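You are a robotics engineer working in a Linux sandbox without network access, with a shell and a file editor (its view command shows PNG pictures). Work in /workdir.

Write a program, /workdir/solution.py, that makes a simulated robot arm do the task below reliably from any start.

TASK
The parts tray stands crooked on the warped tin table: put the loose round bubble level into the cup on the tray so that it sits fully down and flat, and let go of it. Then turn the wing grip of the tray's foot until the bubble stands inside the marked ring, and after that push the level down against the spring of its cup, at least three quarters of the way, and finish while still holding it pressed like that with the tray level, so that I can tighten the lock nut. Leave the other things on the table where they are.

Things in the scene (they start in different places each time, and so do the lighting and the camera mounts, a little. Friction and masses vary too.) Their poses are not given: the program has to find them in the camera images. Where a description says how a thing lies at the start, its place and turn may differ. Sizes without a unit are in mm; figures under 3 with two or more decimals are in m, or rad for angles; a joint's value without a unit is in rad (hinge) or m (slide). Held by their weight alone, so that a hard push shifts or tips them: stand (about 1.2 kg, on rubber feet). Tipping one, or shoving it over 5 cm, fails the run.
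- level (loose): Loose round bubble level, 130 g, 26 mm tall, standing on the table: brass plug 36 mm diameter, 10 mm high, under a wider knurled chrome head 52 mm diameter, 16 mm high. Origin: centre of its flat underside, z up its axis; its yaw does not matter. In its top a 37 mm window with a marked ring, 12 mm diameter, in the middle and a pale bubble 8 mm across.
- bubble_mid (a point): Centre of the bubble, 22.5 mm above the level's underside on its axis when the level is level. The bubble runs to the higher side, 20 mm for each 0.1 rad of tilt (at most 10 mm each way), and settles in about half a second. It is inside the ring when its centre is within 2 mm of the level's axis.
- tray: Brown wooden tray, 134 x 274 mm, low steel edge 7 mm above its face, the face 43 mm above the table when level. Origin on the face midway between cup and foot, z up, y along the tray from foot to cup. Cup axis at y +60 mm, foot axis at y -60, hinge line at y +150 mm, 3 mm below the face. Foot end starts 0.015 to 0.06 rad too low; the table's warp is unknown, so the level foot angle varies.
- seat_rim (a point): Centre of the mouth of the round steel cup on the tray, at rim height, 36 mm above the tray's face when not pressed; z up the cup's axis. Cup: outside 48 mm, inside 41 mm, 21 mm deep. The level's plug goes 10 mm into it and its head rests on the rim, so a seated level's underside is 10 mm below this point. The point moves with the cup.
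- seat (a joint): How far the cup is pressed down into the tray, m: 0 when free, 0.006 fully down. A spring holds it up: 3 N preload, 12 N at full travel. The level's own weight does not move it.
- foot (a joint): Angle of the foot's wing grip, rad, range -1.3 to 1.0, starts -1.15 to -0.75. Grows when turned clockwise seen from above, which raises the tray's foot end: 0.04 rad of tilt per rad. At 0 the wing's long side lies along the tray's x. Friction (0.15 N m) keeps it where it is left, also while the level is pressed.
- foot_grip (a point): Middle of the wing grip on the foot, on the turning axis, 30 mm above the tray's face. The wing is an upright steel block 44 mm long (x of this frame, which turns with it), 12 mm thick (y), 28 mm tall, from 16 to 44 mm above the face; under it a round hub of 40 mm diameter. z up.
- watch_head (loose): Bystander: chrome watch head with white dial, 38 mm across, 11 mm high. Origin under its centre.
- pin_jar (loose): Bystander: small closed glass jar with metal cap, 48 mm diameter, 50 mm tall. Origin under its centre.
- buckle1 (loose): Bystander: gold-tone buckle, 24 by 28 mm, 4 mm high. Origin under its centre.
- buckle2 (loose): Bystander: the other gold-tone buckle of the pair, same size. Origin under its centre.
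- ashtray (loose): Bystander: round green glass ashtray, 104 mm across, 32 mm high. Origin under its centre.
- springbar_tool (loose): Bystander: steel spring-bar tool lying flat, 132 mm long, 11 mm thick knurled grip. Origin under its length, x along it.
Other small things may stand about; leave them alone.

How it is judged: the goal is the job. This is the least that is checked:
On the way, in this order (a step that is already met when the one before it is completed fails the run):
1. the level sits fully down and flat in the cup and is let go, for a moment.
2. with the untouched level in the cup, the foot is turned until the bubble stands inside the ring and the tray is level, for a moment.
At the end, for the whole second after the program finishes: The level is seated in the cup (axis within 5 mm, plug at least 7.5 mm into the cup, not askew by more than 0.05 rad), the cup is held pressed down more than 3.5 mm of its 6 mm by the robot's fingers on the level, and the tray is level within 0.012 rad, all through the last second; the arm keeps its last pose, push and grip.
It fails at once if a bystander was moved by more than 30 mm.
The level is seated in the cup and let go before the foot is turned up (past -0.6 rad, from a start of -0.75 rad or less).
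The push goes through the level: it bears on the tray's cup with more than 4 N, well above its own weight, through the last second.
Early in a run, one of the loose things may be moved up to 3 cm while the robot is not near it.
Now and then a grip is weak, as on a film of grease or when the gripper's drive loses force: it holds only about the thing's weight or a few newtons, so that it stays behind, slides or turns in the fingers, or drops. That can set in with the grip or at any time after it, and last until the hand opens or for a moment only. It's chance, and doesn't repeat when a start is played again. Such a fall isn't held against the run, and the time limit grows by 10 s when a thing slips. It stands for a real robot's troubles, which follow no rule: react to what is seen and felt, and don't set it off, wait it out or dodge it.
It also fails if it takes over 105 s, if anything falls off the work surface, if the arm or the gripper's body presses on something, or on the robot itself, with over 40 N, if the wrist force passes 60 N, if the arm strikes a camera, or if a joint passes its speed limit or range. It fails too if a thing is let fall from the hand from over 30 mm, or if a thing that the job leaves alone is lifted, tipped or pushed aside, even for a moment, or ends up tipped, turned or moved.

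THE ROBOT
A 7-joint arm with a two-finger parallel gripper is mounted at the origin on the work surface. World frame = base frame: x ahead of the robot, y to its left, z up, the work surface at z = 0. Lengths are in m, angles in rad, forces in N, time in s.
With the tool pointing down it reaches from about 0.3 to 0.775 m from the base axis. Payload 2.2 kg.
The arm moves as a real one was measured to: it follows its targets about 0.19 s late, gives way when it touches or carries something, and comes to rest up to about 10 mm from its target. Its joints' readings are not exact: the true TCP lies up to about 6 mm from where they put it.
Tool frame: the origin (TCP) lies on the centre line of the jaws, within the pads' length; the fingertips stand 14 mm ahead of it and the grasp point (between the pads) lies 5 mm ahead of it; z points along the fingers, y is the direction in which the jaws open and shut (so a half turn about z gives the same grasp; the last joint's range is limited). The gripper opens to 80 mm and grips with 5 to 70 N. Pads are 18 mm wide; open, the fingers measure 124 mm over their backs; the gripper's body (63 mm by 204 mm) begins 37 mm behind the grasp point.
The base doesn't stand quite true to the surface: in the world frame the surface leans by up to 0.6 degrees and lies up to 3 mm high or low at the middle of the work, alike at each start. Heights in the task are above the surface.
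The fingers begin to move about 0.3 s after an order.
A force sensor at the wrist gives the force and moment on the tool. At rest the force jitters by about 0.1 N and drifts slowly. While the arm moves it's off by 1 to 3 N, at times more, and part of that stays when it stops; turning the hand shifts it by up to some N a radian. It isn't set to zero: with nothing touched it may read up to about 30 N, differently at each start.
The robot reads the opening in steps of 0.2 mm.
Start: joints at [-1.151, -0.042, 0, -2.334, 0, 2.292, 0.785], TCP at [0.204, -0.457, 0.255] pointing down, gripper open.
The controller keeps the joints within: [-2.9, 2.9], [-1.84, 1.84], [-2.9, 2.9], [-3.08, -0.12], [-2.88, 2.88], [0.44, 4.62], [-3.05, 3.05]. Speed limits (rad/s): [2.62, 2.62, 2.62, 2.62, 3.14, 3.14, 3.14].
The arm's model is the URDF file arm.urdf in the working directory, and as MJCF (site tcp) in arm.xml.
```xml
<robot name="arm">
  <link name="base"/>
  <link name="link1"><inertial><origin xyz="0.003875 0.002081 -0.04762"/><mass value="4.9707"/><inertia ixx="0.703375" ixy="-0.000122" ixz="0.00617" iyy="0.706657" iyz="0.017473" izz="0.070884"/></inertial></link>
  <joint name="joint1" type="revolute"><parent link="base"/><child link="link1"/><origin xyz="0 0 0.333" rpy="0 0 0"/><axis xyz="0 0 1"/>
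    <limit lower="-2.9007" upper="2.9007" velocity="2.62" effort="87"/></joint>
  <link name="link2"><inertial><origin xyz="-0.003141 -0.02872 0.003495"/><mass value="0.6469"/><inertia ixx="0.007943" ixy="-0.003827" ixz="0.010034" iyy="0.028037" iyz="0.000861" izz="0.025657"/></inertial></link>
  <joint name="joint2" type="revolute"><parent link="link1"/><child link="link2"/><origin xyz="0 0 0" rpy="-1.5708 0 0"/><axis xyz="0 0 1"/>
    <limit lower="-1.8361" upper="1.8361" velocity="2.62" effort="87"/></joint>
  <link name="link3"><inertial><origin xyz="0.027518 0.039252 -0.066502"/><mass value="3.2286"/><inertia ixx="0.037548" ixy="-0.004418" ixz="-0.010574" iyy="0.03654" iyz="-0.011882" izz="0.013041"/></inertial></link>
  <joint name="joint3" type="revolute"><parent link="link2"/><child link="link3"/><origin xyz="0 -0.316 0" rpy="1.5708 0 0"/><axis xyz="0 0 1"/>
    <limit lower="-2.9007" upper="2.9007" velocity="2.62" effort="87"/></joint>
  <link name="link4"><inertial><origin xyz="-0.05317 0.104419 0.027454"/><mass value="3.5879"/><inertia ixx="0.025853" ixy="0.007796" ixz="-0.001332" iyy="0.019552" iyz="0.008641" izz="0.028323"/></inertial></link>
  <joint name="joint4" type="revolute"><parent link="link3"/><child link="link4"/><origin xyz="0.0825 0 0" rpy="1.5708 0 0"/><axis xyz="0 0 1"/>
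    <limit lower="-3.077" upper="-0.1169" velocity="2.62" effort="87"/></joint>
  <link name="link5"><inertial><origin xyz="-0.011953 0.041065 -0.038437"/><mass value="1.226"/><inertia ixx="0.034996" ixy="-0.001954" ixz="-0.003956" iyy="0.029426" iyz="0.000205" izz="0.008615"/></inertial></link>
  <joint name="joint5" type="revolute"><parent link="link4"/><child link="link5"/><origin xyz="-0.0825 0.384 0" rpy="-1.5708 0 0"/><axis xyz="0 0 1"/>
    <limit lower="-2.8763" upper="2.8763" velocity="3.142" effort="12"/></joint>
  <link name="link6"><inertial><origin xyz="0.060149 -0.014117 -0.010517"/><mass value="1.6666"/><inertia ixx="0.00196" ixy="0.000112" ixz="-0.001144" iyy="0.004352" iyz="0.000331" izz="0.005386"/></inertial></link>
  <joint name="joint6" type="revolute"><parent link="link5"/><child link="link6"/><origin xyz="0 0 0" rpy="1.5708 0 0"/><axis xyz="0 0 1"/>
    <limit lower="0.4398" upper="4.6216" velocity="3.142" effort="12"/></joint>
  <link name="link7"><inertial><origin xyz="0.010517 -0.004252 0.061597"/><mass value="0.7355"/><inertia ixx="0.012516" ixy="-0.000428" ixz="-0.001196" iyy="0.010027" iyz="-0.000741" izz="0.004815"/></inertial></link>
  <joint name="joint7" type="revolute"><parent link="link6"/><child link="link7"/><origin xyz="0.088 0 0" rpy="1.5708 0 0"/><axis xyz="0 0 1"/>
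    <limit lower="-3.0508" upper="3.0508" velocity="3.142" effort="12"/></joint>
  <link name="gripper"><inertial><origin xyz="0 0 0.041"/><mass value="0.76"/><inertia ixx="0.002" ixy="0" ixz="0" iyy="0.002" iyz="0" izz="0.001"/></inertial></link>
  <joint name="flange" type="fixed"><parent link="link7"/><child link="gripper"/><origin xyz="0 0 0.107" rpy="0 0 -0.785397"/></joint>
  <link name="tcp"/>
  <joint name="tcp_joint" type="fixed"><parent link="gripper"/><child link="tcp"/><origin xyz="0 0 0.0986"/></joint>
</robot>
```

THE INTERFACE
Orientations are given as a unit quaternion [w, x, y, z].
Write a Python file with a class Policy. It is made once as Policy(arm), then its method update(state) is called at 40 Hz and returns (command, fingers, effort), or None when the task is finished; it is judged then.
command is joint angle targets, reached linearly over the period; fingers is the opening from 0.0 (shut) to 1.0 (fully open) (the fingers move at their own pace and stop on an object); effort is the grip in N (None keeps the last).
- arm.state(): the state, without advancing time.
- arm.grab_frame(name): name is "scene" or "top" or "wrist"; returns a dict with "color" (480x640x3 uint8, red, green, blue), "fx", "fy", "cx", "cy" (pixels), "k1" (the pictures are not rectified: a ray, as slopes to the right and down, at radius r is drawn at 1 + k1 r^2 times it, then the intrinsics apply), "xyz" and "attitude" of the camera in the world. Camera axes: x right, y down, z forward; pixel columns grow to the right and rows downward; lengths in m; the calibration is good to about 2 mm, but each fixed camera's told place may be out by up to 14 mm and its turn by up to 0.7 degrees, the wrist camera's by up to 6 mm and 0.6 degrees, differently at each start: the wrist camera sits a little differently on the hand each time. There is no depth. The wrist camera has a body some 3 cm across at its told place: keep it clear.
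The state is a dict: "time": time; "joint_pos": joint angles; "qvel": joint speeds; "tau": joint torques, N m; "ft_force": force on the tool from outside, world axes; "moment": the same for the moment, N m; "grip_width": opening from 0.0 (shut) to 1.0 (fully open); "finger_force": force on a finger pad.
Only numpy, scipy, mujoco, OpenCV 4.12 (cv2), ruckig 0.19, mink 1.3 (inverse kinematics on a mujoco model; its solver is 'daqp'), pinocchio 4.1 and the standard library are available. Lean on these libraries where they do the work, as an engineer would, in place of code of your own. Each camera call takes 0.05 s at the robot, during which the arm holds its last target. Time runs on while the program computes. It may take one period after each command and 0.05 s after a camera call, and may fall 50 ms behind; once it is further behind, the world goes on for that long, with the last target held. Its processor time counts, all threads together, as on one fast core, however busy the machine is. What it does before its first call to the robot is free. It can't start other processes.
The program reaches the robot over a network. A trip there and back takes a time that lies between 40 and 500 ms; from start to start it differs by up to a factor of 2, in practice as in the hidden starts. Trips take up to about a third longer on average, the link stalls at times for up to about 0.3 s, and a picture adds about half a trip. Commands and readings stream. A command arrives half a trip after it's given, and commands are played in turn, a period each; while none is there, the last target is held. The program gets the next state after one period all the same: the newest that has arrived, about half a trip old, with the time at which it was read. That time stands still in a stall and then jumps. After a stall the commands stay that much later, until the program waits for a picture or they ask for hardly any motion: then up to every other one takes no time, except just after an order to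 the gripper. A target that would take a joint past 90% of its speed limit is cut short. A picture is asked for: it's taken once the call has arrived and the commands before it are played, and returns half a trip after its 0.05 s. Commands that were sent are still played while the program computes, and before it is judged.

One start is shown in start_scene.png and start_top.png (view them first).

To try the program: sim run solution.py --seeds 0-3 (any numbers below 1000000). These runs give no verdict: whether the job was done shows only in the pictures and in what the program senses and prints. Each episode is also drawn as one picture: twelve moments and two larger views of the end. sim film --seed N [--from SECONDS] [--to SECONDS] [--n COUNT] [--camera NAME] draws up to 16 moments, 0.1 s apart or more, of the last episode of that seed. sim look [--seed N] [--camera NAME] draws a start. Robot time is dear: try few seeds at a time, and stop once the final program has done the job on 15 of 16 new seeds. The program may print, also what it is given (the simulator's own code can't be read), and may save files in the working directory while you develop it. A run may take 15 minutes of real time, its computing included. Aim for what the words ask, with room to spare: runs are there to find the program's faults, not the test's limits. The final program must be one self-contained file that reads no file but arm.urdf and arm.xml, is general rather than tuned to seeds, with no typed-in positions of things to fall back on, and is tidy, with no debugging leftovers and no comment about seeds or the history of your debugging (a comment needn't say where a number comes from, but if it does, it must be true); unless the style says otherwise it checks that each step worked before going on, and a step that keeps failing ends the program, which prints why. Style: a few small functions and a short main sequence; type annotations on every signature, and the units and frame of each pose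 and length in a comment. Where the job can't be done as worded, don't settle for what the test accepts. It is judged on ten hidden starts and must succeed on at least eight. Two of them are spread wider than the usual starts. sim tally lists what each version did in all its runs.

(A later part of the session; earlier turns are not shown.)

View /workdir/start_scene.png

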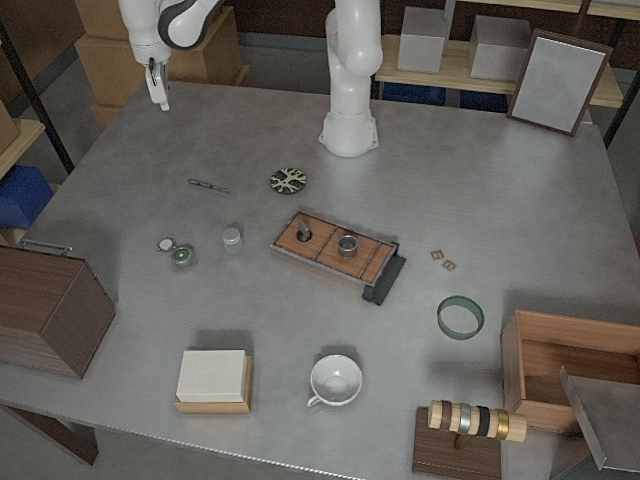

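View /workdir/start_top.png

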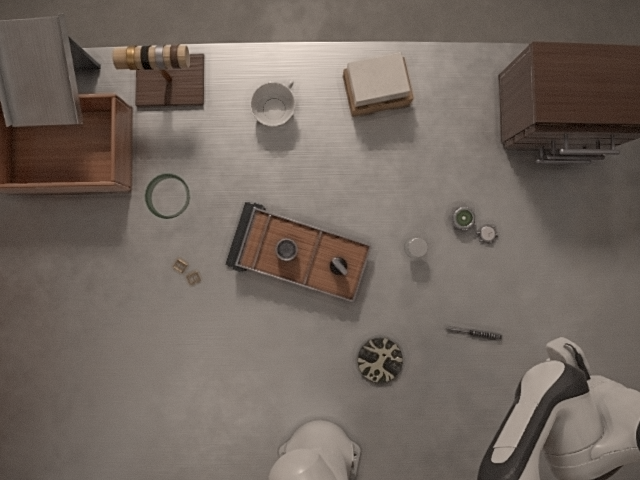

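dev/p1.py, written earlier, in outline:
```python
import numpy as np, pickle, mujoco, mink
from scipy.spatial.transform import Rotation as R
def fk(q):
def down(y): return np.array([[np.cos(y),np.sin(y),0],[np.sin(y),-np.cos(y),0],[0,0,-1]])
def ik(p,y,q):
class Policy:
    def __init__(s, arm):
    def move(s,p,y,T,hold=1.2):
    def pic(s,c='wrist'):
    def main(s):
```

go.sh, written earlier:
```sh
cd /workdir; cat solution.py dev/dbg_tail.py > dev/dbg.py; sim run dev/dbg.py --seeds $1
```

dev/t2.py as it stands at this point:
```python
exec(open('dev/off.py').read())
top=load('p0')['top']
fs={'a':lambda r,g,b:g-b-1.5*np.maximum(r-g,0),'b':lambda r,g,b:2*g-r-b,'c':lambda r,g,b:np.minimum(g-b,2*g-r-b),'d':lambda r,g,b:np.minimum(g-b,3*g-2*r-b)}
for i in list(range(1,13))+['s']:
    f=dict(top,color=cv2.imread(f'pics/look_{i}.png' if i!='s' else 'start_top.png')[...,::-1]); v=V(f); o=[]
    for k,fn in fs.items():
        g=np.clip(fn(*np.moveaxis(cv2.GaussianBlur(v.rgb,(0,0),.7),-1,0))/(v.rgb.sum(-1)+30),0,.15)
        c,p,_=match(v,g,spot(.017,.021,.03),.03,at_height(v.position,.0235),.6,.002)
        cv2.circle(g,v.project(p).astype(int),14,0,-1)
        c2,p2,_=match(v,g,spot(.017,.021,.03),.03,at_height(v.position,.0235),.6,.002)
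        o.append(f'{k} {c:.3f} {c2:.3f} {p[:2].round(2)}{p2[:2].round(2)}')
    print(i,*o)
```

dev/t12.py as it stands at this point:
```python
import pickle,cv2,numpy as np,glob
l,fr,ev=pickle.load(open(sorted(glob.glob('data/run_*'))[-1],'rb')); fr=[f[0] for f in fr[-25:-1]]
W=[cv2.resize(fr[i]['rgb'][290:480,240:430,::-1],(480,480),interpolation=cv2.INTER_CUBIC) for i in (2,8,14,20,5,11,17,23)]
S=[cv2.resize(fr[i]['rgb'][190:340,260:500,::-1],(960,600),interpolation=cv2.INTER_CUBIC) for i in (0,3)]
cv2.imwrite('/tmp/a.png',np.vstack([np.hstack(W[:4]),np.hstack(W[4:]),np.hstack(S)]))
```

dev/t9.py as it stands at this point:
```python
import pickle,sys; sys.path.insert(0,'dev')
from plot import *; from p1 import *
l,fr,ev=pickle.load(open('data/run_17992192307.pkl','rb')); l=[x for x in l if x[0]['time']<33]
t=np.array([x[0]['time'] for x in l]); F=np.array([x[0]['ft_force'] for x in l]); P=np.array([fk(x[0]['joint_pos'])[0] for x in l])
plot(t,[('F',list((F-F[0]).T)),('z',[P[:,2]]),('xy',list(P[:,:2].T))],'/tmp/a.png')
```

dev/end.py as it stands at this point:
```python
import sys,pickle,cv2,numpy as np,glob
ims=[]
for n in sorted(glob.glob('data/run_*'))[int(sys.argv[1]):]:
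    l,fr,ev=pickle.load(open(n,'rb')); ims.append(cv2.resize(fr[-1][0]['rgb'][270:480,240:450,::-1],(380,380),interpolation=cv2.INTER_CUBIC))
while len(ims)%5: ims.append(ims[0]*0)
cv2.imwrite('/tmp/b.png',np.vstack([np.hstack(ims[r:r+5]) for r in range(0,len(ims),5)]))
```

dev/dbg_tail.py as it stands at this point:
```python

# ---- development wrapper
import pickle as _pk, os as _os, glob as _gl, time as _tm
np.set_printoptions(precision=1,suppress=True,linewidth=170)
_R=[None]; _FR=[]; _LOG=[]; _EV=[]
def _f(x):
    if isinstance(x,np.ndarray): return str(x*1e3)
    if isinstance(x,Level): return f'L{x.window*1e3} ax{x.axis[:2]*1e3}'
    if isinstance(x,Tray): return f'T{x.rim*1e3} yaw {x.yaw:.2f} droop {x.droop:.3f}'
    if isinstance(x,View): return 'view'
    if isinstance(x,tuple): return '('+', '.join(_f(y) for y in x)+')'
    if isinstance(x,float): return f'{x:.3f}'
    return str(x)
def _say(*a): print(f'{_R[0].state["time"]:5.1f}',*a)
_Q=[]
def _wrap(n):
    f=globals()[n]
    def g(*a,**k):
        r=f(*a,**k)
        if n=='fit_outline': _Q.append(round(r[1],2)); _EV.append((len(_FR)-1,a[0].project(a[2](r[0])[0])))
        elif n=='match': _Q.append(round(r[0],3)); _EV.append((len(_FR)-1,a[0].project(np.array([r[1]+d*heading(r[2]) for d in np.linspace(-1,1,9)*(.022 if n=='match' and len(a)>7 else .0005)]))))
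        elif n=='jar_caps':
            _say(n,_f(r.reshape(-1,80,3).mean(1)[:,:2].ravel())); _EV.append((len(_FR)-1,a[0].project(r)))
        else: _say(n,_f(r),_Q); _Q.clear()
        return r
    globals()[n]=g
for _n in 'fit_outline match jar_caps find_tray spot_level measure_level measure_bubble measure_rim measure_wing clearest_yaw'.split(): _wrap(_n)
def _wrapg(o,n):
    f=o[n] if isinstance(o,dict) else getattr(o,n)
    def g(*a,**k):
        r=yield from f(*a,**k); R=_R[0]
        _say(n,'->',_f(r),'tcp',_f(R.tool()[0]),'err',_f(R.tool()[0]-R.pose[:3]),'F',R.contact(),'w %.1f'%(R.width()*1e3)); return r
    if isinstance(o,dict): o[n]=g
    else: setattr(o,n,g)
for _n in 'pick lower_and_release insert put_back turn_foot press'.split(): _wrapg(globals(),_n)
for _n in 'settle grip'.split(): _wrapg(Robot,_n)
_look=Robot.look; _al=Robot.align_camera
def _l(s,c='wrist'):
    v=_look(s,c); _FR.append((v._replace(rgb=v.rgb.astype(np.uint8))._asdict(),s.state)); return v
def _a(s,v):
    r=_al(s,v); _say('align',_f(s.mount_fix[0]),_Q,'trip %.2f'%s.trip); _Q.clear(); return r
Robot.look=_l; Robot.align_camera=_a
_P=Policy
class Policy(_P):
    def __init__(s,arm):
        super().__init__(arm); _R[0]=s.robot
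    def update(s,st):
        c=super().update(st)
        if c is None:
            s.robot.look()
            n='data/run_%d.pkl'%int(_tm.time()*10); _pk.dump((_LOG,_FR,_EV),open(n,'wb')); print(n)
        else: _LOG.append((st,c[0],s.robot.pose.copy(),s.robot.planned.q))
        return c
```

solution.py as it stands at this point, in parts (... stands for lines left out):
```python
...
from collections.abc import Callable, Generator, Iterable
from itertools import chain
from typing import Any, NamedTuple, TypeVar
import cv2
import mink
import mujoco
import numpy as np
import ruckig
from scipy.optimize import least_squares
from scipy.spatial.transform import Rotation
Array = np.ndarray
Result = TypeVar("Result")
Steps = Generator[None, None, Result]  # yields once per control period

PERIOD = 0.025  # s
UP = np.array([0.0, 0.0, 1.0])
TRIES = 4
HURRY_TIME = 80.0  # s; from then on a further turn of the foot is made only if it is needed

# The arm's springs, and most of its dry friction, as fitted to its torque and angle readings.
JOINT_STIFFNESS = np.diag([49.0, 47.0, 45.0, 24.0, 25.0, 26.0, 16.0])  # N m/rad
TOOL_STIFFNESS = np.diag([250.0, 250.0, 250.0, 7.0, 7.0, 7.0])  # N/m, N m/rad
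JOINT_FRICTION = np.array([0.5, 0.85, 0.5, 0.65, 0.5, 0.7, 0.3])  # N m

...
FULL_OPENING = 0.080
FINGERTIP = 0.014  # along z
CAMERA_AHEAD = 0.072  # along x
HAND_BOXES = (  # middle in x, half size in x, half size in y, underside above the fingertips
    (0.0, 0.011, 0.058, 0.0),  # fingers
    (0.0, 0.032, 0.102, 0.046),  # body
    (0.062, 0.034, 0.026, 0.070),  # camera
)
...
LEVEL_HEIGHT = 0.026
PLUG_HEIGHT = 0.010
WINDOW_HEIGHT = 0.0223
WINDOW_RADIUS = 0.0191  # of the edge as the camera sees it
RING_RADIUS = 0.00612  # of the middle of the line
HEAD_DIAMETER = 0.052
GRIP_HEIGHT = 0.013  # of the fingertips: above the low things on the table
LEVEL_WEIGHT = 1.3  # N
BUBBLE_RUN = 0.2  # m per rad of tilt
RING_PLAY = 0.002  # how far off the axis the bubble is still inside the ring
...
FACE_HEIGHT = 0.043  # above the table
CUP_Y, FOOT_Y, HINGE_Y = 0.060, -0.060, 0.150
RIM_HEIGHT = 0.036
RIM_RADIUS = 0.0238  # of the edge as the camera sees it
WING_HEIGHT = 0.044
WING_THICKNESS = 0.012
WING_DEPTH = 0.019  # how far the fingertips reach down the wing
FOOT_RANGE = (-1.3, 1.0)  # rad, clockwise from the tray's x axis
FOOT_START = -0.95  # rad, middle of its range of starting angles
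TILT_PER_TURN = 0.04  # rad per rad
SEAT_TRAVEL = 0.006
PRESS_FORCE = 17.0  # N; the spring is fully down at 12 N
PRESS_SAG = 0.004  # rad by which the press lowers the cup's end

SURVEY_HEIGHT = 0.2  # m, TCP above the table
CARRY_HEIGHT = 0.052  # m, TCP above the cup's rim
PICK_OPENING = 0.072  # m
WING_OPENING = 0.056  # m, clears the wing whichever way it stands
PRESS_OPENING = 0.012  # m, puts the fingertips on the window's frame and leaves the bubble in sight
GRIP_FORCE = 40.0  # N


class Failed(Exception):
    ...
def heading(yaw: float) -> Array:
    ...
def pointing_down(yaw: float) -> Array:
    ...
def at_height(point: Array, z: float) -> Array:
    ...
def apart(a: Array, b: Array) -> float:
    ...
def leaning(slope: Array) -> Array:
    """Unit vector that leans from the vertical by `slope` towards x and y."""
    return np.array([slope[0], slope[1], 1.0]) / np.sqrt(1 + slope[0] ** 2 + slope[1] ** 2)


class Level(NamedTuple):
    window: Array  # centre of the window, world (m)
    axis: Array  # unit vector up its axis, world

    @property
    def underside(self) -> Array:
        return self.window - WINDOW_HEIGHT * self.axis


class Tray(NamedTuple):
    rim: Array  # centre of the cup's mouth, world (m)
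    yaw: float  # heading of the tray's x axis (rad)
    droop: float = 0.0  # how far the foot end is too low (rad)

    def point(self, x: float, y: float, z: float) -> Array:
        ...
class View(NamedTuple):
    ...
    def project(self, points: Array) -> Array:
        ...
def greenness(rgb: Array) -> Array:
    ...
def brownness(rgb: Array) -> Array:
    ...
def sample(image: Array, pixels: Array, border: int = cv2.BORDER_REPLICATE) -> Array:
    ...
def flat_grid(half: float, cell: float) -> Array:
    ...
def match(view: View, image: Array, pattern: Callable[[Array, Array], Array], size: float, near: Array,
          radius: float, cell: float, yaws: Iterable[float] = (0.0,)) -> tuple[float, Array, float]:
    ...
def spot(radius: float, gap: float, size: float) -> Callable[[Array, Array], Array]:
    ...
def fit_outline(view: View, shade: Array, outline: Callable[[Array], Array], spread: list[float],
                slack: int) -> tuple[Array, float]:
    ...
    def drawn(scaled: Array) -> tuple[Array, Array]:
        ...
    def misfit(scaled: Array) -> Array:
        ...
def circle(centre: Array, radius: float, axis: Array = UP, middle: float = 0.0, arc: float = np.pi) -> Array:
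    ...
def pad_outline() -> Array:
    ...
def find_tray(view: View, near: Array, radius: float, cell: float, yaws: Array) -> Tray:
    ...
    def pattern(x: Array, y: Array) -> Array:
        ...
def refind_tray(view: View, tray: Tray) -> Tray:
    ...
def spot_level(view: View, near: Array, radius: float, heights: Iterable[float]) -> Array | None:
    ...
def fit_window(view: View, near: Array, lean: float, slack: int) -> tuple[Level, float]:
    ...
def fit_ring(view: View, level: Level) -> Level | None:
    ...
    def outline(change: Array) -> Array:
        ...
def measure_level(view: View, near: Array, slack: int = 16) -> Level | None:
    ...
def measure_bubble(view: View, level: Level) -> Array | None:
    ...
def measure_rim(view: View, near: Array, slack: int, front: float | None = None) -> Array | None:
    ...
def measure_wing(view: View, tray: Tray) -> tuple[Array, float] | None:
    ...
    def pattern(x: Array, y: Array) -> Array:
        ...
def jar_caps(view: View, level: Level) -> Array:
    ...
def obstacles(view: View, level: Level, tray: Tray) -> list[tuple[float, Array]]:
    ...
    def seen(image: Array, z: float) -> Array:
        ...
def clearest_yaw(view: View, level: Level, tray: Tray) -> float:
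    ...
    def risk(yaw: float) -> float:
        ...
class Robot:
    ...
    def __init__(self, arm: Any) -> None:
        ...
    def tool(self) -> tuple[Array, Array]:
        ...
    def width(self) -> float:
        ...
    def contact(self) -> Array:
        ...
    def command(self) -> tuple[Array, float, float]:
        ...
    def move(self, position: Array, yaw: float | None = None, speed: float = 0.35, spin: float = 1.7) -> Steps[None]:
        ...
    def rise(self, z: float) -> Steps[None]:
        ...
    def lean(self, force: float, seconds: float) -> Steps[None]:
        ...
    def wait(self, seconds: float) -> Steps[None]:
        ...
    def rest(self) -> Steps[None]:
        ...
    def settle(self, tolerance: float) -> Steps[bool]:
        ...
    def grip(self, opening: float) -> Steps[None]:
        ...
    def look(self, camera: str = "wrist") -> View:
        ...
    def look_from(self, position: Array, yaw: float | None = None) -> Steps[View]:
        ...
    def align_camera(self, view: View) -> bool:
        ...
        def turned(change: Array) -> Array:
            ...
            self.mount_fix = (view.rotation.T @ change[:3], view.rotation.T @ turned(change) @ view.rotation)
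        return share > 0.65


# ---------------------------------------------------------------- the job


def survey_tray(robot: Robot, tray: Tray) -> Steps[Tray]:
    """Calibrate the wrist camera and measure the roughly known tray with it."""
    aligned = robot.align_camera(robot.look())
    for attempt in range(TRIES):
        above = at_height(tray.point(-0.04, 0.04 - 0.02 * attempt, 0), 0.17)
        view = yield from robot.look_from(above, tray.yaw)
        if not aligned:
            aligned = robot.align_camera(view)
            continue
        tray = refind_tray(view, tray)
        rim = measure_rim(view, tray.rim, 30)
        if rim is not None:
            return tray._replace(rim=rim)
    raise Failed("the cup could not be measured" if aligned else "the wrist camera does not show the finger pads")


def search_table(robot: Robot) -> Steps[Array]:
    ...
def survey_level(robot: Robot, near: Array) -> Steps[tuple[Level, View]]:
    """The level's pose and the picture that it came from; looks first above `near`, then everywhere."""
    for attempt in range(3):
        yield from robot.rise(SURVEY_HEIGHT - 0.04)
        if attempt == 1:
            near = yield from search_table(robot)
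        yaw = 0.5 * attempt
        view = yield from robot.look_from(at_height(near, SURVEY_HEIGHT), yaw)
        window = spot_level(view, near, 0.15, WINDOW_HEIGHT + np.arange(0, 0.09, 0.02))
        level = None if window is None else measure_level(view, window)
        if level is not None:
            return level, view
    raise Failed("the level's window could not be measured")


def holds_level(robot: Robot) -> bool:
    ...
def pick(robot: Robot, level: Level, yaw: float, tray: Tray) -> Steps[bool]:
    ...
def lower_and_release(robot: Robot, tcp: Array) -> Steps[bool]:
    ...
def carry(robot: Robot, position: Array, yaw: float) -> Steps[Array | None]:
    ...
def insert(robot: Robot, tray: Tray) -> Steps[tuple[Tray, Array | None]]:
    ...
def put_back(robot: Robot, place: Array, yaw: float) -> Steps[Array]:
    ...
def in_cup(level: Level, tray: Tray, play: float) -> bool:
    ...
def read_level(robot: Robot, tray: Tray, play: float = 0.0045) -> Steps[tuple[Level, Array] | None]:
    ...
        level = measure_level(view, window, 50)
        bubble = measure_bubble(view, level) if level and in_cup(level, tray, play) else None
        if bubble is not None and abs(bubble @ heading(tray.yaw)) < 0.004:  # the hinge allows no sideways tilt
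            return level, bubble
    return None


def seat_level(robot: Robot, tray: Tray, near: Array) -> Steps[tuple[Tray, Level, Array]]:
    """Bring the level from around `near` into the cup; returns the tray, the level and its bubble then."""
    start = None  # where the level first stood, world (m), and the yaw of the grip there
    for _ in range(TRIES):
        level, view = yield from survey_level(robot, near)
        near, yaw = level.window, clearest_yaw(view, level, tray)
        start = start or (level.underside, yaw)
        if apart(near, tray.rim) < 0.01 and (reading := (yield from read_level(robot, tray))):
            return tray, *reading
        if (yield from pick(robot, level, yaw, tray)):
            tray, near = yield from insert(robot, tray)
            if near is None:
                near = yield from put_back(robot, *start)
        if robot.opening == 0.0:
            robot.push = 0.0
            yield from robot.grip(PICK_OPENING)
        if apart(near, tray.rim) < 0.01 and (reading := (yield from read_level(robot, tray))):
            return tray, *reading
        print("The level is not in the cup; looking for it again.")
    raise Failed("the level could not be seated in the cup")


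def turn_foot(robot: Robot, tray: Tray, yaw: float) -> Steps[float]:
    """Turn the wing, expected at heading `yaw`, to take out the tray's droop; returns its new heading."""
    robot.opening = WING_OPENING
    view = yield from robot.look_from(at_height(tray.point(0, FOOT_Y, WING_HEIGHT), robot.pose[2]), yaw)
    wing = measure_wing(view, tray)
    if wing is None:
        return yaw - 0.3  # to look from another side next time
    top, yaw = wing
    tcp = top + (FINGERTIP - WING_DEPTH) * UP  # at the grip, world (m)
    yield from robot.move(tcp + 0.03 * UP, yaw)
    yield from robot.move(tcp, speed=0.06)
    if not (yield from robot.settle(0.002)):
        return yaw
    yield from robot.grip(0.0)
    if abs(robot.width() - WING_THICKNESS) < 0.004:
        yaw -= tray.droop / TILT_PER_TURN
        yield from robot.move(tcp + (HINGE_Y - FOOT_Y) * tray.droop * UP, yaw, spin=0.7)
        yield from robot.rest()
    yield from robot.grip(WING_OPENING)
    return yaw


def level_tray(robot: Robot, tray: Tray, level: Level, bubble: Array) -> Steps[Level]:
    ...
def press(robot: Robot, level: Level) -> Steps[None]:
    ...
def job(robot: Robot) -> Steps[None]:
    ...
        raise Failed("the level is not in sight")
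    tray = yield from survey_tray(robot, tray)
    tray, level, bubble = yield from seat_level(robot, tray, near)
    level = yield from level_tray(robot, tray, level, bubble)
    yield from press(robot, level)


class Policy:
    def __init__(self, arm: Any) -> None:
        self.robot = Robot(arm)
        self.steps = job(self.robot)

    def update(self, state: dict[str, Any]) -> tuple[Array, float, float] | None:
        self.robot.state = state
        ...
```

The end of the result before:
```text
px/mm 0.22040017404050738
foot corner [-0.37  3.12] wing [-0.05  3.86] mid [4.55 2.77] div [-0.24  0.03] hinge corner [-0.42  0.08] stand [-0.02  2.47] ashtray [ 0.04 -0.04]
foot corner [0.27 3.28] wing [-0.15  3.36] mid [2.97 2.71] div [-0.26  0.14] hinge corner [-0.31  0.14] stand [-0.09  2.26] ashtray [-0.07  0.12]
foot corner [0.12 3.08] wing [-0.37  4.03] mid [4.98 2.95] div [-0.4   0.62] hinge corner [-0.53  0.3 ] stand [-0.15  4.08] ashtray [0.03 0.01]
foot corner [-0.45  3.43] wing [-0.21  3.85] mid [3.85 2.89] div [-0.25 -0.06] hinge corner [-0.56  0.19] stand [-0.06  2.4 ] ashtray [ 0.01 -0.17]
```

```bash
cd /workdir; cat > dev/sag.py <<'E'
exec(open('dev/off.py').read())
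import glob
np.set_printoptions(precision=1)
def FV(d): v=View(**d); return v._replace(rgb=v.rgb.astype(np.float32))
def sag(a,b,near=None):
    T=find_tray(a,a.position,.12,.003,np.arange(-.5,.5,.03)); T=refind_tray(a,T)
    Rz=Rotation.from_euler('z',T.yaw).as_matrix(); O=T.point(0,0,0); cell=.0004
    loc=flat_grid(.16,cell); P=O+loc@Rz.T
    def plan(v):
        g=sample(v.rgb,v.project(P),cv2.BORDER_CONSTANT); m=(brownness(cv2.blur(g,(3,3)))>.12).astype(np.uint8); G=np.log(g.mean(-1)+10)
        return np.clip(128+900*(cv2.GaussianBlur(G,(0,0),1.2)-cv2.GaussianBlur(G,(0,0),6)),0,255).astype(np.uint8),cv2.erode(m,np.ones((23,23)))
    (A,ma),(B,mb)=plan(a),plan(b); m=ma&mb&(np.hypot(loc[...,0]+.01,loc[...,1]-.06)>.045)&(np.hypot(loc[...,0],loc[...,1]+.06)>.03)&(loc[...,0]>-.03)&(abs(loc[...,0])<.06)
    ii=np.argwhere(m); ii=ii[::max(1,len(ii)//6000)]; p=loc[ii[:,0],ii[:,1]]
    ga,gb=[(lambda G:cv2.GaussianBlur(G,(0,0),1.)-cv2.GaussianBlur(G,(0,0),5))(np.log(v.rgb.mean(-1)+10)) for v in (a,b)]
    from scipy.ndimage import map_coordinates as mc
    f=lambda g,v,q:mc(g,v.project(O+q@Rz.T).T[::-1],order=1)
    ref=f(ga,a,p); H=np.array([0,.15,0])
    def res(x): return f(gb,b,Rotation.from_rotvec(x[3:]/1e3).apply(p-H)+H+x[:3]/1e3)-ref
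    best=min((least_squares(res,[dx,0,0,t,0,0],loss='soft_l1',f_scale=.01,diff_step=None,x_scale=[1,1,1,5,5,5],jac=lambda x:np.array([(res(x+d)-res(x-d))/2/d.sum() for d in np.diag([.1,.1,.1,.5,.5,.5])]).T,max_nfev=25) for dx in(-1,0,1) for t in (0,10)),key=lambda r:r.cost)
    return best.x,round(np.corrcoef(ref,best.fun+ref)[0,1],2),len(p)
if __name__=='__main__':
    runs=sorted(glob.glob('data/run_*'))
    l,fr,ev=pickle.load(open(runs[-1],'rb')); fr=[f[0] for f in fr[-25:-1]]
    for i in (2,8,14,20): print('exp',*sag(FV(fr[i]),FV(fr[i+3])))
    for n in runs[11:21]:
        l,fr,ev=pickle.load(open(n,'rb')); print(n[-10:-4],*sag(FV(fr[-2][0]),FV(fr[-1][0])))
E
python dev/sag.py
```

```text
exp [-0.9 -0.1 -0.6 18.3  1.2  0.2] 0.97 6487
exp [-0.8 -0.1 -0.6 17.   1.   0.3] 0.98 6304
exp [-0.9 -0.2 -0.7 19.4  2.6  0.2] 0.97 6670
exp [-0.8 -0.2 -0.5 19.2  2.4 -0.1] 0.97 6374
196827 [-2.4 -2.  -0.8 -0.7 -5.3  7.7] 0.96 6353
197982 [-2.  -2.4 -0.2  3.8 -6.8  6.3] 0.94 7287
199132 [ -2.2  -2.5  -1.2  -2.3 -13.9   2.5] 0.9 6770
203775 [ -2.5  -1.6  -0.7   3.  -13.1   2.1] 0.95 6688
203777 [-3.1 -2.1 -0.5  3.7 -3.5  3.5] 0.89 6910
203792 [-2.3 -2.2 -1.3 -0.3 -5.2  4.2] 0.92 6002
203826 [-3.1 -2.5 -1.   1.3 -5.9  5.1] 0.94 6326
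204523 [-2.5 -2.3 -0.4  0.2 -6.7  5.2] 0.98 7233
204540 [ -2.4  -1.8  -1.    0.5 -14.    4.7] 0.98 6785
209271 [-3.1 -2.5 -0.9  1.9 -6.4  4.7] 0.94 6621
```

```bash
cd /workdir; cat > dev/t14.py <<'E'
import pickle,sys,glob,cv2; sys.path.insert(0,'dev')
from p1 import *
runs=sorted(glob.glob('data/run_*')); im=np.full((900,1500,3),255,np.uint8)
for z in range(100,118): cv2.line(im,(0,int((118-z)*50)),(1500,int((118-z)*50)),(225,225,225)); cv2.putText(im,str(z),(0,int((118-z)*50)),0,.5,(0,0,0))
for f in range(0,25,2): cv2.line(im,(60+f*60,0),(60+f*60,900),(225,225,225)); cv2.putText(im,str(f),(60+f*60,890),0,.5,(0,0,0))
for n in runs[14:20]+runs[-1:]:
    l,fr,ev=pickle.load(open(n,'rb')); l=[x for x in l if x[0]['grip_width']*80<12.5 and fk(x[0]['joint_pos'])[0][2]>.1 and x[0]['time']>40]
    z=np.array([fk(x[0]['joint_pos'])[0][2] for x in l])*1e3; F=np.array([x[0]['ft_force'][2] for x in l]); F-=np.median(F[:20])
    cv2.polylines(im,[np.c_[60+F*60,(118-z)*50].astype(np.int32)],False,(0,0,255) if n==runs[-1] else (200,100,0),1,cv2.LINE_AA)
cv2.imwrite('/tmp/a.png',im)
l,fr,ev=pickle.load(open(runs[-1],'rb')); fr=[f[0] for f in fr]
cv2.imwrite('/tmp/b.png',np.vstack([np.hstack([fr[i]['rgb'][...,::-1] for i in (-23,-20)]),np.hstack([cv2.resize(fr[i]['rgb'][265:360,285:445,::-1],(640,380),interpolation=cv2.INTER_CUBIC) for i in (-25,-22)])]))
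E
python dev/t14.py
```

View /tmp/a.png

View /tmp/b.png

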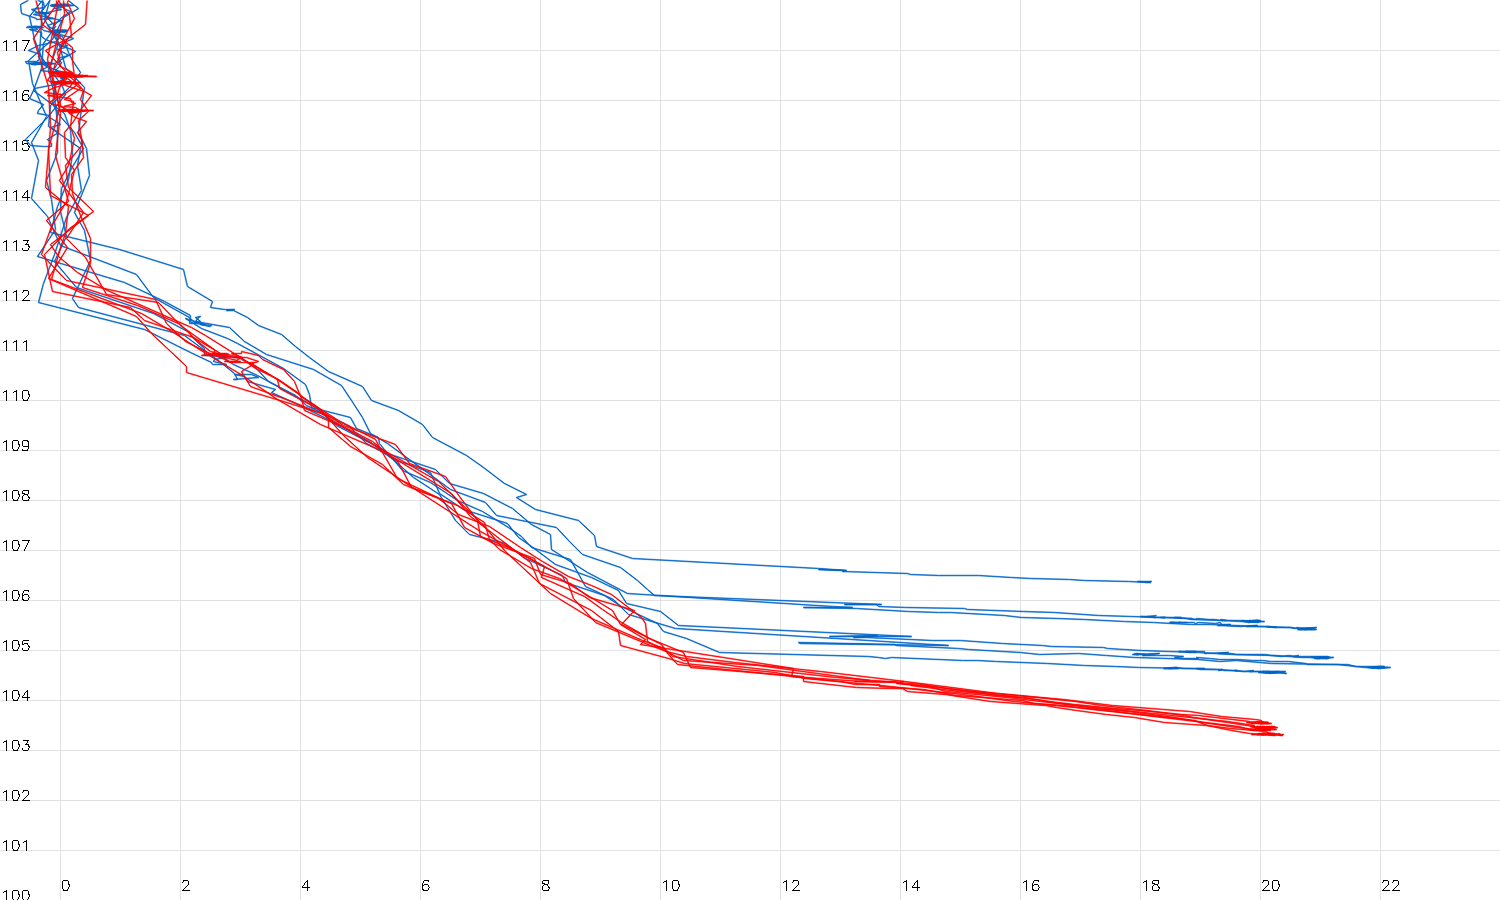

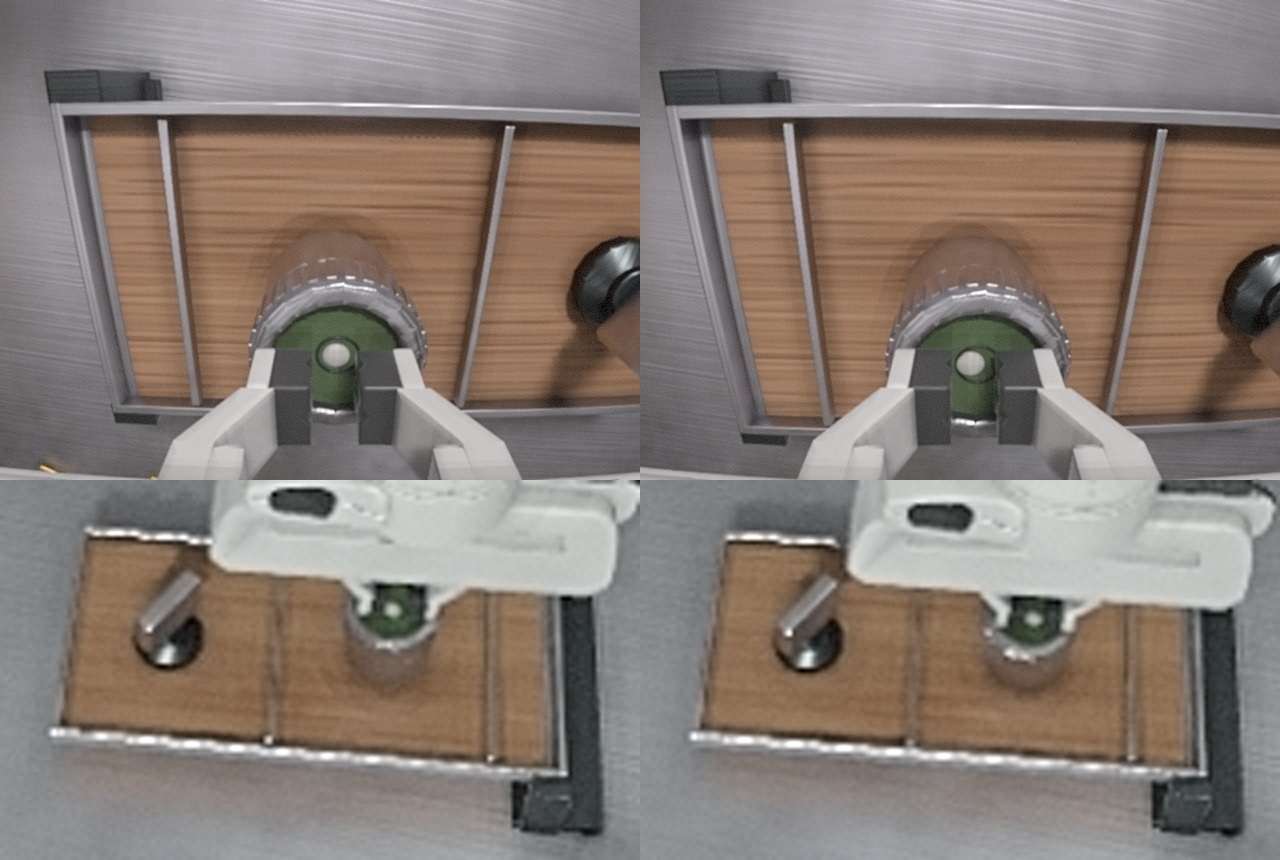

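```bash
cd /workdir; python - <<'E'
exec(open('dev/ed.py').read())
between("def turn_foot(","class Policy:",'''def turn_foot(robot: Robot, tray: Tray, lift: float) -> Steps[Tray]:
    """Turn the wing so as to raise the tray's foot end by the angle `lift`; returns the tray with its new foot angle."""
    robot.opening = WING_OPENING
    above = at_height(tray.point(0, FOOT_Y, WING_HEIGHT), robot.pose[2])
    view = yield from robot.look_from(above, tray.yaw - tray.foot)
    wing = measure_wing(view, tray)
    if wing is None:
        return tray._replace(foot=tray.foot + 0.3)  # to look from another side next time
    top, yaw = wing
    tcp = top + (FINGERTIP - WING_DEPTH) * UP  # at the grip, world (m)
    yield from robot.move(tcp + 0.03 * UP, yaw)
    yield from robot.move(tcp, speed=0.06)
    if (yield from robot.settle(0.002)):
        yield from robot.grip(0.0)
        if abs(robot.width() - WING_THICKNESS) < 0.004:
            yaw -= lift / TILT_PER_TURN + np.sign(lift) * WING_SLACK
            yield from robot.move(tcp + (HINGE_Y - FOOT_Y) * lift * UP, yaw, spin=0.7)
            yield from robot.rest()
        yield from robot.grip(WING_OPENING)
    return tray._replace(foot=tray.yaw - yaw)


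def level_tray(robot: Robot, tray: Tray, aim: float) -> Steps[Tray]:
    """Turn the foot until the bubble shows a droop of `aim` (rad); returns the tray as it then stands."""
    along = heading(tray.yaw + np.pi / 2)
    for turns in range(TRIES + 1):
        reading = yield from read_level(robot, tray, 0.012)  # a turn raises the cup by a few mm
        if reading is None:
            raise Failed("the level no longer sits in the cup")
        level, bubble = reading
        tray = tray._replace(rim=level.underside + PLUG_HEIGHT * UP, droop=float(bubble @ along) / BUBBLE_RUN)
        allowed = RING_PLAY * (0.35 if robot.state["time"] < HURRY_TIME else 0.6)
        if abs(tray.droop - aim) * BUBBLE_RUN < allowed or turns == TRIES:
            break
        tray = yield from turn_foot(robot, tray, tray.droop - aim)
    report = f"after {turns} turn(s) the bubble is {1000 * np.linalg.norm(bubble):.1f} mm off the middle of the ring"
    if np.linalg.norm(bubble - aim * BUBBLE_RUN * along) > RING_PLAY:
        raise Failed(report)
    print(f"Levelled: {report}.")
    return tray


def bear_down(robot: Robot, wanted: float) -> Steps[tuple[float, float]]:
    """Adjust the push until the wrist feels `wanted` (N); returns the force felt and the TCP's height (m)."""
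    for _ in range(TRIES):
        yield from robot.lean(min(robot.push + wanted - robot.contact()[2], wanted + 8.0), 0.6)
        yield from robot.rest()
        if abs(robot.contact()[2] - wanted) < 1.2:
            break
    return float(robot.contact()[2]), float(robot.tool()[0][2])


def press(robot: Robot, tray: Tray) -> Steps[None]:
    """Push the level down with the fingertips until the cup's spring is fully down, and keep it there."""
    window = tray.rim + (WINDOW_HEIGHT - PLUG_HEIGHT) * UP  # world (m)
    level = measure_level((yield from robot.look_from(window + 0.05 * UP)), window)
    window = window if level is None else level.window
    touch = window + (LEVEL_HEIGHT - WINDOW_HEIGHT + FINGERTIP) * UP  # TCP at first touch, world (m)
    robot.opening = PRESS_OPENING
    yield from robot.move(touch + 0.006 * UP, speed=0.06)
    yield from robot.settle(0.0012)
    robot.free_force = robot.state["ft_force"]
    yield from robot.move(touch - SEAT_TRAVEL * UP, speed=0.02)
    yield from robot.lean(PRESS_FORCE - 2.0, 0.8)
    yield from robot.rest()
    force, height = yield from bear_down(robot, PRESS_FORCE)
    if force < PRESS_FORCE - 2.0 or touch[2] - height < 0.75 * SEAT_TRAVEL:
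        raise Failed(f"the fingertips went down only {1000 * (touch[2] - height):.1f} mm under {force:.0f} N")


def measure_sag(robot: Robot) -> Steps[float]:
    """The droop (rad) that the press adds, from how far the bottomed cup gives under a harder push.

    The bubble can't tell, as the fingertips hold the level to their own tilt.
    """
    force, height = robot.contact()[2], robot.tool()[0][2]
    harder, lower = yield from bear_down(robot, PRESS_FORCE + 8.0)
    yield from bear_down(robot, PRESS_FORCE)
    give = (height - lower) / max(harder - force, 4.0)  # m/N
    return max(give - CONTACT_GIVE, 0.0) * PRESS_FORCE / (HINGE_Y - CUP_Y)


def job(robot: Robot) -> Steps[None]:
    """The whole task; raises Failed at a step that keeps going wrong."""
    top = robot.look("top")
    tray = find_tray(top, top.position, 0.45, 0.005, np.arange(-np.pi, np.pi, 0.07))
    near = spot_level(top, top.position, 0.6, [WINDOW_HEIGHT])
    if near is None:
        raise Failed("the level is not in sight")
    tray = yield from survey_tray(robot, tray)
    tray = yield from seat_level(robot, tray, near)
    tray = yield from level_tray(robot, tray, 0.0)
    yield from press(robot, tray)
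    sag = yield from measure_sag(robot)
    if abs(tray.droop + sag) > PRESSED_TILT and robot.state["time"] < HURRY_TIME:
        yield from robot.lean(0.0, 0.4)
        tray = yield from level_tray(robot, tray, -0.65 * sag)  # near level both free and pressed
        yield from press(robot, tray)
    print(f"Holding the level down with {robot.contact()[2]:.0f} N; "
          f"the tray's tilt is about {tray.droop + sag:.4f} rad, {sag:.4f} of it from the press.")


''')
rep('''-> Steps[tuple[Tray, Level, Array]]:
    """Bring the level from around `near` into the cup; returns the tray, the level and its bubble then."""''','''-> Steps[Tray]:
    """Bring the level from around `near` into the cup and see that it sits there; returns the tray as last seen."""''')
s=s.replace('''and (reading := (yield from read_level(robot, tray))):
            return tray, *reading''','''and (yield from read_level(robot, tray)):
            return tray''')
rep("    droop: float = 0.0  # how far the foot end is too low (rad)\n","    droop: float = 0.0  # how far the foot end is too low (rad)\n    foot: float = FOOT_START  # angle of the wing (rad)\n")
between("PRESS_FORCE = 17","\nSURVEY_HEIGHT","""
WING_SLACK = 0.06  # rad by which the hand turns before the wing follows
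PRESS_FORCE = 13.0  # N; with the level's weight, 2 N more than the spring takes to go fully down
CONTACT_GIVE = 5e-5  # m/N by which fingertips, level and cup give when the tray itself does not
PRESSED_TILT = 0.007  # rad; more than this under the press is taken out with the foot
""".lstrip("\n"))
rep("HURRY_TIME = 80.0  # s; from then on a further turn of the foot is made only if it is needed","HURRY_TIME = 76.0  # s; from then on there is little time left for further turns of the foot")
save()
E
awk 'length>120{print FILENAME": "FNR}' solution.py
sed -i "s/turn_foot press'/turn_foot press bear_down measure_sag'/" dev/dbg_tail.py
cat >> dev/dbg_tail.py <<'E'
_pr=press
def press(robot,tray):
    robot.look('scene'); robot.look('scene')
    yield from _pr(robot,tray)
_up=Policy.update
def _u(s,st):
    c=_P.update(s,st)
    if c is None:
        s.robot.look('scene'); s.robot.look('scene'); s.robot.look()
        n='data/run_%d.pkl'%int(_tm.time()*10); _pk.dump((_LOG,_FR,_EV),open(n,'wb')); print(n)
    else: _LOG.append((st,c[0],s.robot.pose.copy(),s.robot.planned.q))
    return c
Policy.update=_u
E
bash dev/go.sh 5008,5005,5014 | grep -v -e 'grip ->' -e jar_caps -e spot_level -e find_tray -e 'settle -> True' -e measure_rim -e lower_and -e 'insert ->'
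```

```text
solution.py: 721
seed 5008: ran (72.98 s, 1.41 s of it while the program computed)
  peaks (forces smoothed over 0.04 s; joint_speed as a share of its limit): {'wrist_N': 21.51, 'joint_speed': 0.54}
  printed:
      0.8 align [ 2.  -1.2  2.3] [0.89] trip 0.18
      6.4 measure_level L[ 561.1 -117.    20.1] ax[-0. -0.] [1.0]
      6.4 clearest_yaw -1.506 []
     10.0 measure_level L[ 560.2 -116.9   22.8] ax[ 0. -0.] [0.96, 0.96]
     14.1 pick -> True tcp [ 566.2 -119.2  132.3] err [ 6.  -2.3  4.2] F [1.  0.7 0.1] w 50.5
     16.6 measure_level L[617.2 173.3 126.7] ax[-0.  0.] [0.8, 0.94]
     16.6 measure_bubble [-2.   0.4  0. ] [0.797]
     24.6 measure_level L[616.3 171.3  88.8] ax[-0. -0.] [1.0, 1.0]
     24.6 measure_bubble [-2.  12.8  0. ] [0.672]
     25.3 measure_level L[616.2 171.3  88.6] ax[-0. -0.] [1.0, 1.0]
     25.3 measure_bubble [-2.  12.8  0. ] [0.671]
     27.5 measure_wing ([631.8  52.5  76.6], 1.178) [0.342, 0.343]
     36.5 turn_foot -> T[616.2 171.3  76.3] yaw 0.16 droop 0.065 tcp [631.3  52.   85.3] err [-0.5 -0.6  0.1] F [ 0.6 -1.   0.1] w 56.0
     39.2 measure_level L[616.1 174.   95. ] ax[-0.  0.] [1.0, 1.0]
     39.2 measure_bubble [0.4 0.6 0. ] [0.704]
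    Levelled: after 1 turn(s) the bubble is 0.7 mm off the middle of the ring.
     41.4 measure_level L[616.7 171.7  93.8] ax[-0.  0.] [0.93, 0.99]
     47.1 bear_down -> (13.613, 0.104) tcp [615.7 171.  104.4] err [-1.  -0.8 -1.1] F [ 0.7 -0.2 13.6] w 12.1
     47.1 press -> None tcp [615.7 171.  104.4] err [-1.  -0.8 -1.1] F [ 0.7 -0.2 13.6] w 12.1
     48.2 bear_down -> (21.563, 0.103) tcp [615.4 170.6 103.2] err [-1.3 -1.1 -2.3] F [ 1.6  0.1 21.6] w 12.1
     50.2 bear_down -> (12.756, 0.104) tcp [616.5 171.1 104.5] err [-0.1 -0.7 -1. ] F [-2.4 -0.4 12.8] w 12.1
     50.2 measure_sag -> 0.014 tcp [616.5 171.1 104.5] err [-0.1 -0.7 -1. ] F [-2.4 -0.4 12.8] w 12.1
     52.9 measure_level L[618.2 174.9  95.4] ax[-0.  0.] [1.0, 1.0]
     52.9 measure_bubble [0.4 0.6 0. ] [0.701]
     55.0 measure_wing ([633.1  51.   90.7], -0.462) [0.356, 0.356]
     60.9 turn_foot -> T[618.2 174.9  83.1] yaw 0.16 droop 0.003 tcp [632.2  51.   87.2] err [-0.9 -0.  -1. ] F [ 0.4  0.1 -0.3] w 56.0
     63.8 measure_level L[618.1 174.9  97.2] ax[-0.  0.] [1.0, 0.97]
     63.8 measure_bubble [ 0.6 -2.   0. ] [0.687]
    Levelled: after 1 turn(s) the bubble is 2.1 mm off the middle of the ring.
     66.0 measure_level L[619.6 172.8  97.1] ax[-0.  0.] [0.84, 1.0]
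     70.8 bear_down -> (12.720, 0.105) tcp [619.6 172.  105.4] err [-0.  -0.9 -3.4] F [ 1.  -0.2 12.7] w 12.1
     70.8 press -> None tcp [619.6 172.  105.4] err [-0.  -0.9 -3.4] F [ 1.  -0.2 12.7] w 12.1
    Holding the level down with 13 N; the tray's tilt is about 0.0036 rad, 0.0140 of it from the press.
    data/run_17992220056.pkl
seed 5005: ran (50.89 s, 1.22 s of it while the program computed)
  peaks (forces smoothed over 0.04 s; joint_speed as a share of its limit): {'wrist_N': 21.84, 'joint_speed': 0.59}
  printed:
      0.8 align [-3.1 -0.8  1.9] [0.93] trip 0.18
      7.3 measure_level L[ 520.  -329.    17.9] ax[-0. -0.] [1.0]
      7.3 clearest_yaw -0.664 []
     10.6 measure_level L[ 521.4 -329.1   22.5] ax[-0. -0.] [1.0, 0.97]
     14.7 pick -> True tcp [ 527.2 -333.2  135. ] err [ 5.7 -4.1  2.7] F [ 0.1 -0.4 -0.3] w 50.4
     17.6 measure_level L[446.  194.4 127.5] ax[-0. -0.] [0.72, 0.98]
     17.6 measure_bubble [-0.4 -1.2  0. ] [0.841]
     25.3 measure_level L[444.2 192.4  92.1] ax[-0. -0.] [1.0, 0.86]
     25.3 measure_bubble [-0.4  8.6  0. ] [0.741]
     26.1 measure_level L[444.2 192.5  92.2] ax[-0. -0.] [1.0, 0.86]
     26.1 measure_bubble [-0.4  8.6  0. ] [0.74]
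     28.4 measure_wing ([451.6  73.6  82.7], 0.998) [0.43, 0.433]
     35.5 turn_foot -> T[444.2 192.5  79.9] yaw 0.08 droop 0.043 tcp [450.8  72.4  87.7] err [-0.8 -1.2  0.9] F [-0.3 -0.3  0.4] w 56.0
     37.9 measure_level L[444.2 194.3  96.9] ax[-0. -0.] [1.0, 1.0]
     37.9 measure_bubble [ 0.4 -0.4  0. ] [0.775]
    Levelled: after 1 turn(s) the bubble is 0.6 mm off the middle of the ring.
     40.2 measure_level L[444.5 192.6  95.1] ax[-0. -0.] [0.97, 1.0]
     45.6 bear_down -> (12.746, 0.106) tcp [443.9 193.  106.3] err [-0.7  0.4 -0.5] F [ 0.5  0.3 12.7] w 12.1
     45.6 press -> None tcp [443.9 193.  106.3] err [-0.7  0.4 -0.5] F [ 0.5  0.3 12.7] w 12.1
     46.6 bear_down -> (21.860, 0.106) tcp [443.7 193.  105.9] err [-0.8  0.4 -0.9] F [ 0.5  0.5 21.9] w 12.1
     48.7 bear_down -> (12.690, 0.106) tcp [444.1 193.1 106.4] err [-0.4  0.5 -0.4] F [-1.6 -0.8 12.7] w 12.1
     48.7 measure_sag -> 0.000 tcp [444.1 193.1 106.4] err [-0.4  0.5 -0.4] F [-1.6 -0.8 12.7] w 12.1
    Holding the level down with 13 N; the tray's tilt is about -0.0022 rad, 0.0000 of it from the press.
    data/run_17992219720.pkl
seed 5014: ran (49.99 s, 1.11 s of it while the program computed)
  peaks (forces smoothed over 0.04 s; joint_speed as a share of its limit): {'wrist_N': 21.0, 'joint_speed': 0.56}
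  printed:
      0.8 align [-3.4 -1.9  3.6] [0.85] trip 0.19
      7.1 measure_level L[ 418.2 -395.6   21. ] ax[-0. -0.] [0.99]
      7.1 clearest_yaw 0.042 []
      9.5 measure_level L[ 418.5 -394.2   22.3] ax[-0. -0.] [0.88, 1.0]
     13.6 pick -> True tcp [ 423.9 -398.9  133.4] err [ 5.4 -4.7  3.3] F [ 0.  -0.2  0.6] w 50.5
     16.8 measure_level L[563.1 198.  126.6] ax[-0.  0.] [0.79, 0.88]
     16.8 measure_bubble [-1.2 -1.8  0. ] [0.724]
     23.9 measure_level L[561.9 198.1  92.5] ax[-0.  0.] [1.0, 0.82]
     23.9 measure_bubble [0.  7.6 0. ] [0.633]
     24.7 measure_level L[561.8 198.1  92.5] ax[-0. -0.] [1.0, 0.82]
     24.7 measure_bubble [0.  7.6 0. ] [0.634]
     26.9 measure_wing ([566.7  78.   83.6], 0.808) [0.356, 0.361]
     34.9 turn_foot -> T[561.8 198.1  80.2] yaw 0.05 droop 0.038 tcp [566.6  76.6  86.7] err [-0.1 -1.4  0.1] F [-0.5  1.1 -0.1] w 56.0
     37.4 measure_level L[561.7 199.8  96.1] ax[-0.  0.] [0.99, 1.0]
     37.4 measure_bubble [0.6 0.  0. ] [0.681]
    Levelled: after 1 turn(s) the bubble is 0.6 mm off the middle of the ring.
     39.5 measure_level L[562.  197.7  94.2] ax[-0.  0.] [0.79, 0.96]
     44.7 bear_down -> (13.969, 0.106) tcp [561.3 197.2 106. ] err [-0.7 -0.5  0.1] F [-0.1  0.8 14. ] w 12.1
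     44.7 press -> None tcp [561.3 197.2 106. ] err [-0.7 -0.5  0.1] F [-0.1  0.8 14. ] w 12.1
     45.8 bear_down -> (21.591, 0.106) tcp [561.1 197.2 105.7] err [-0.8 -0.5 -0.2] F [-0.3  1.  21.6] w 12.1
     47.8 bear_down -> (12.705, 0.106) tcp [561.5 197.3 106.1] err [-0.5 -0.4  0.2] F [-1.8 -0.2 12.7] w 12.1
     47.8 measure_sag -> 0.000 tcp [561.5 197.3 106.1] err [-0.5 -0.4  0.2] F [-1.8 -0.2 12.7] w 12.1
    Holding the level down with 13 N; the tray's tilt is about -0.0001 rad, 0.0000 of it from the press.
    data/run_17992219723.pkl
seed 5005 drawn, picture: /workdir/pics/film_45_5005.png
seed 5008 drawn, picture: /workdir/pics/film_45_5008.png
seed 5014 drawn, picture: /workdir/pics/film_45_5014.png
3 run
```

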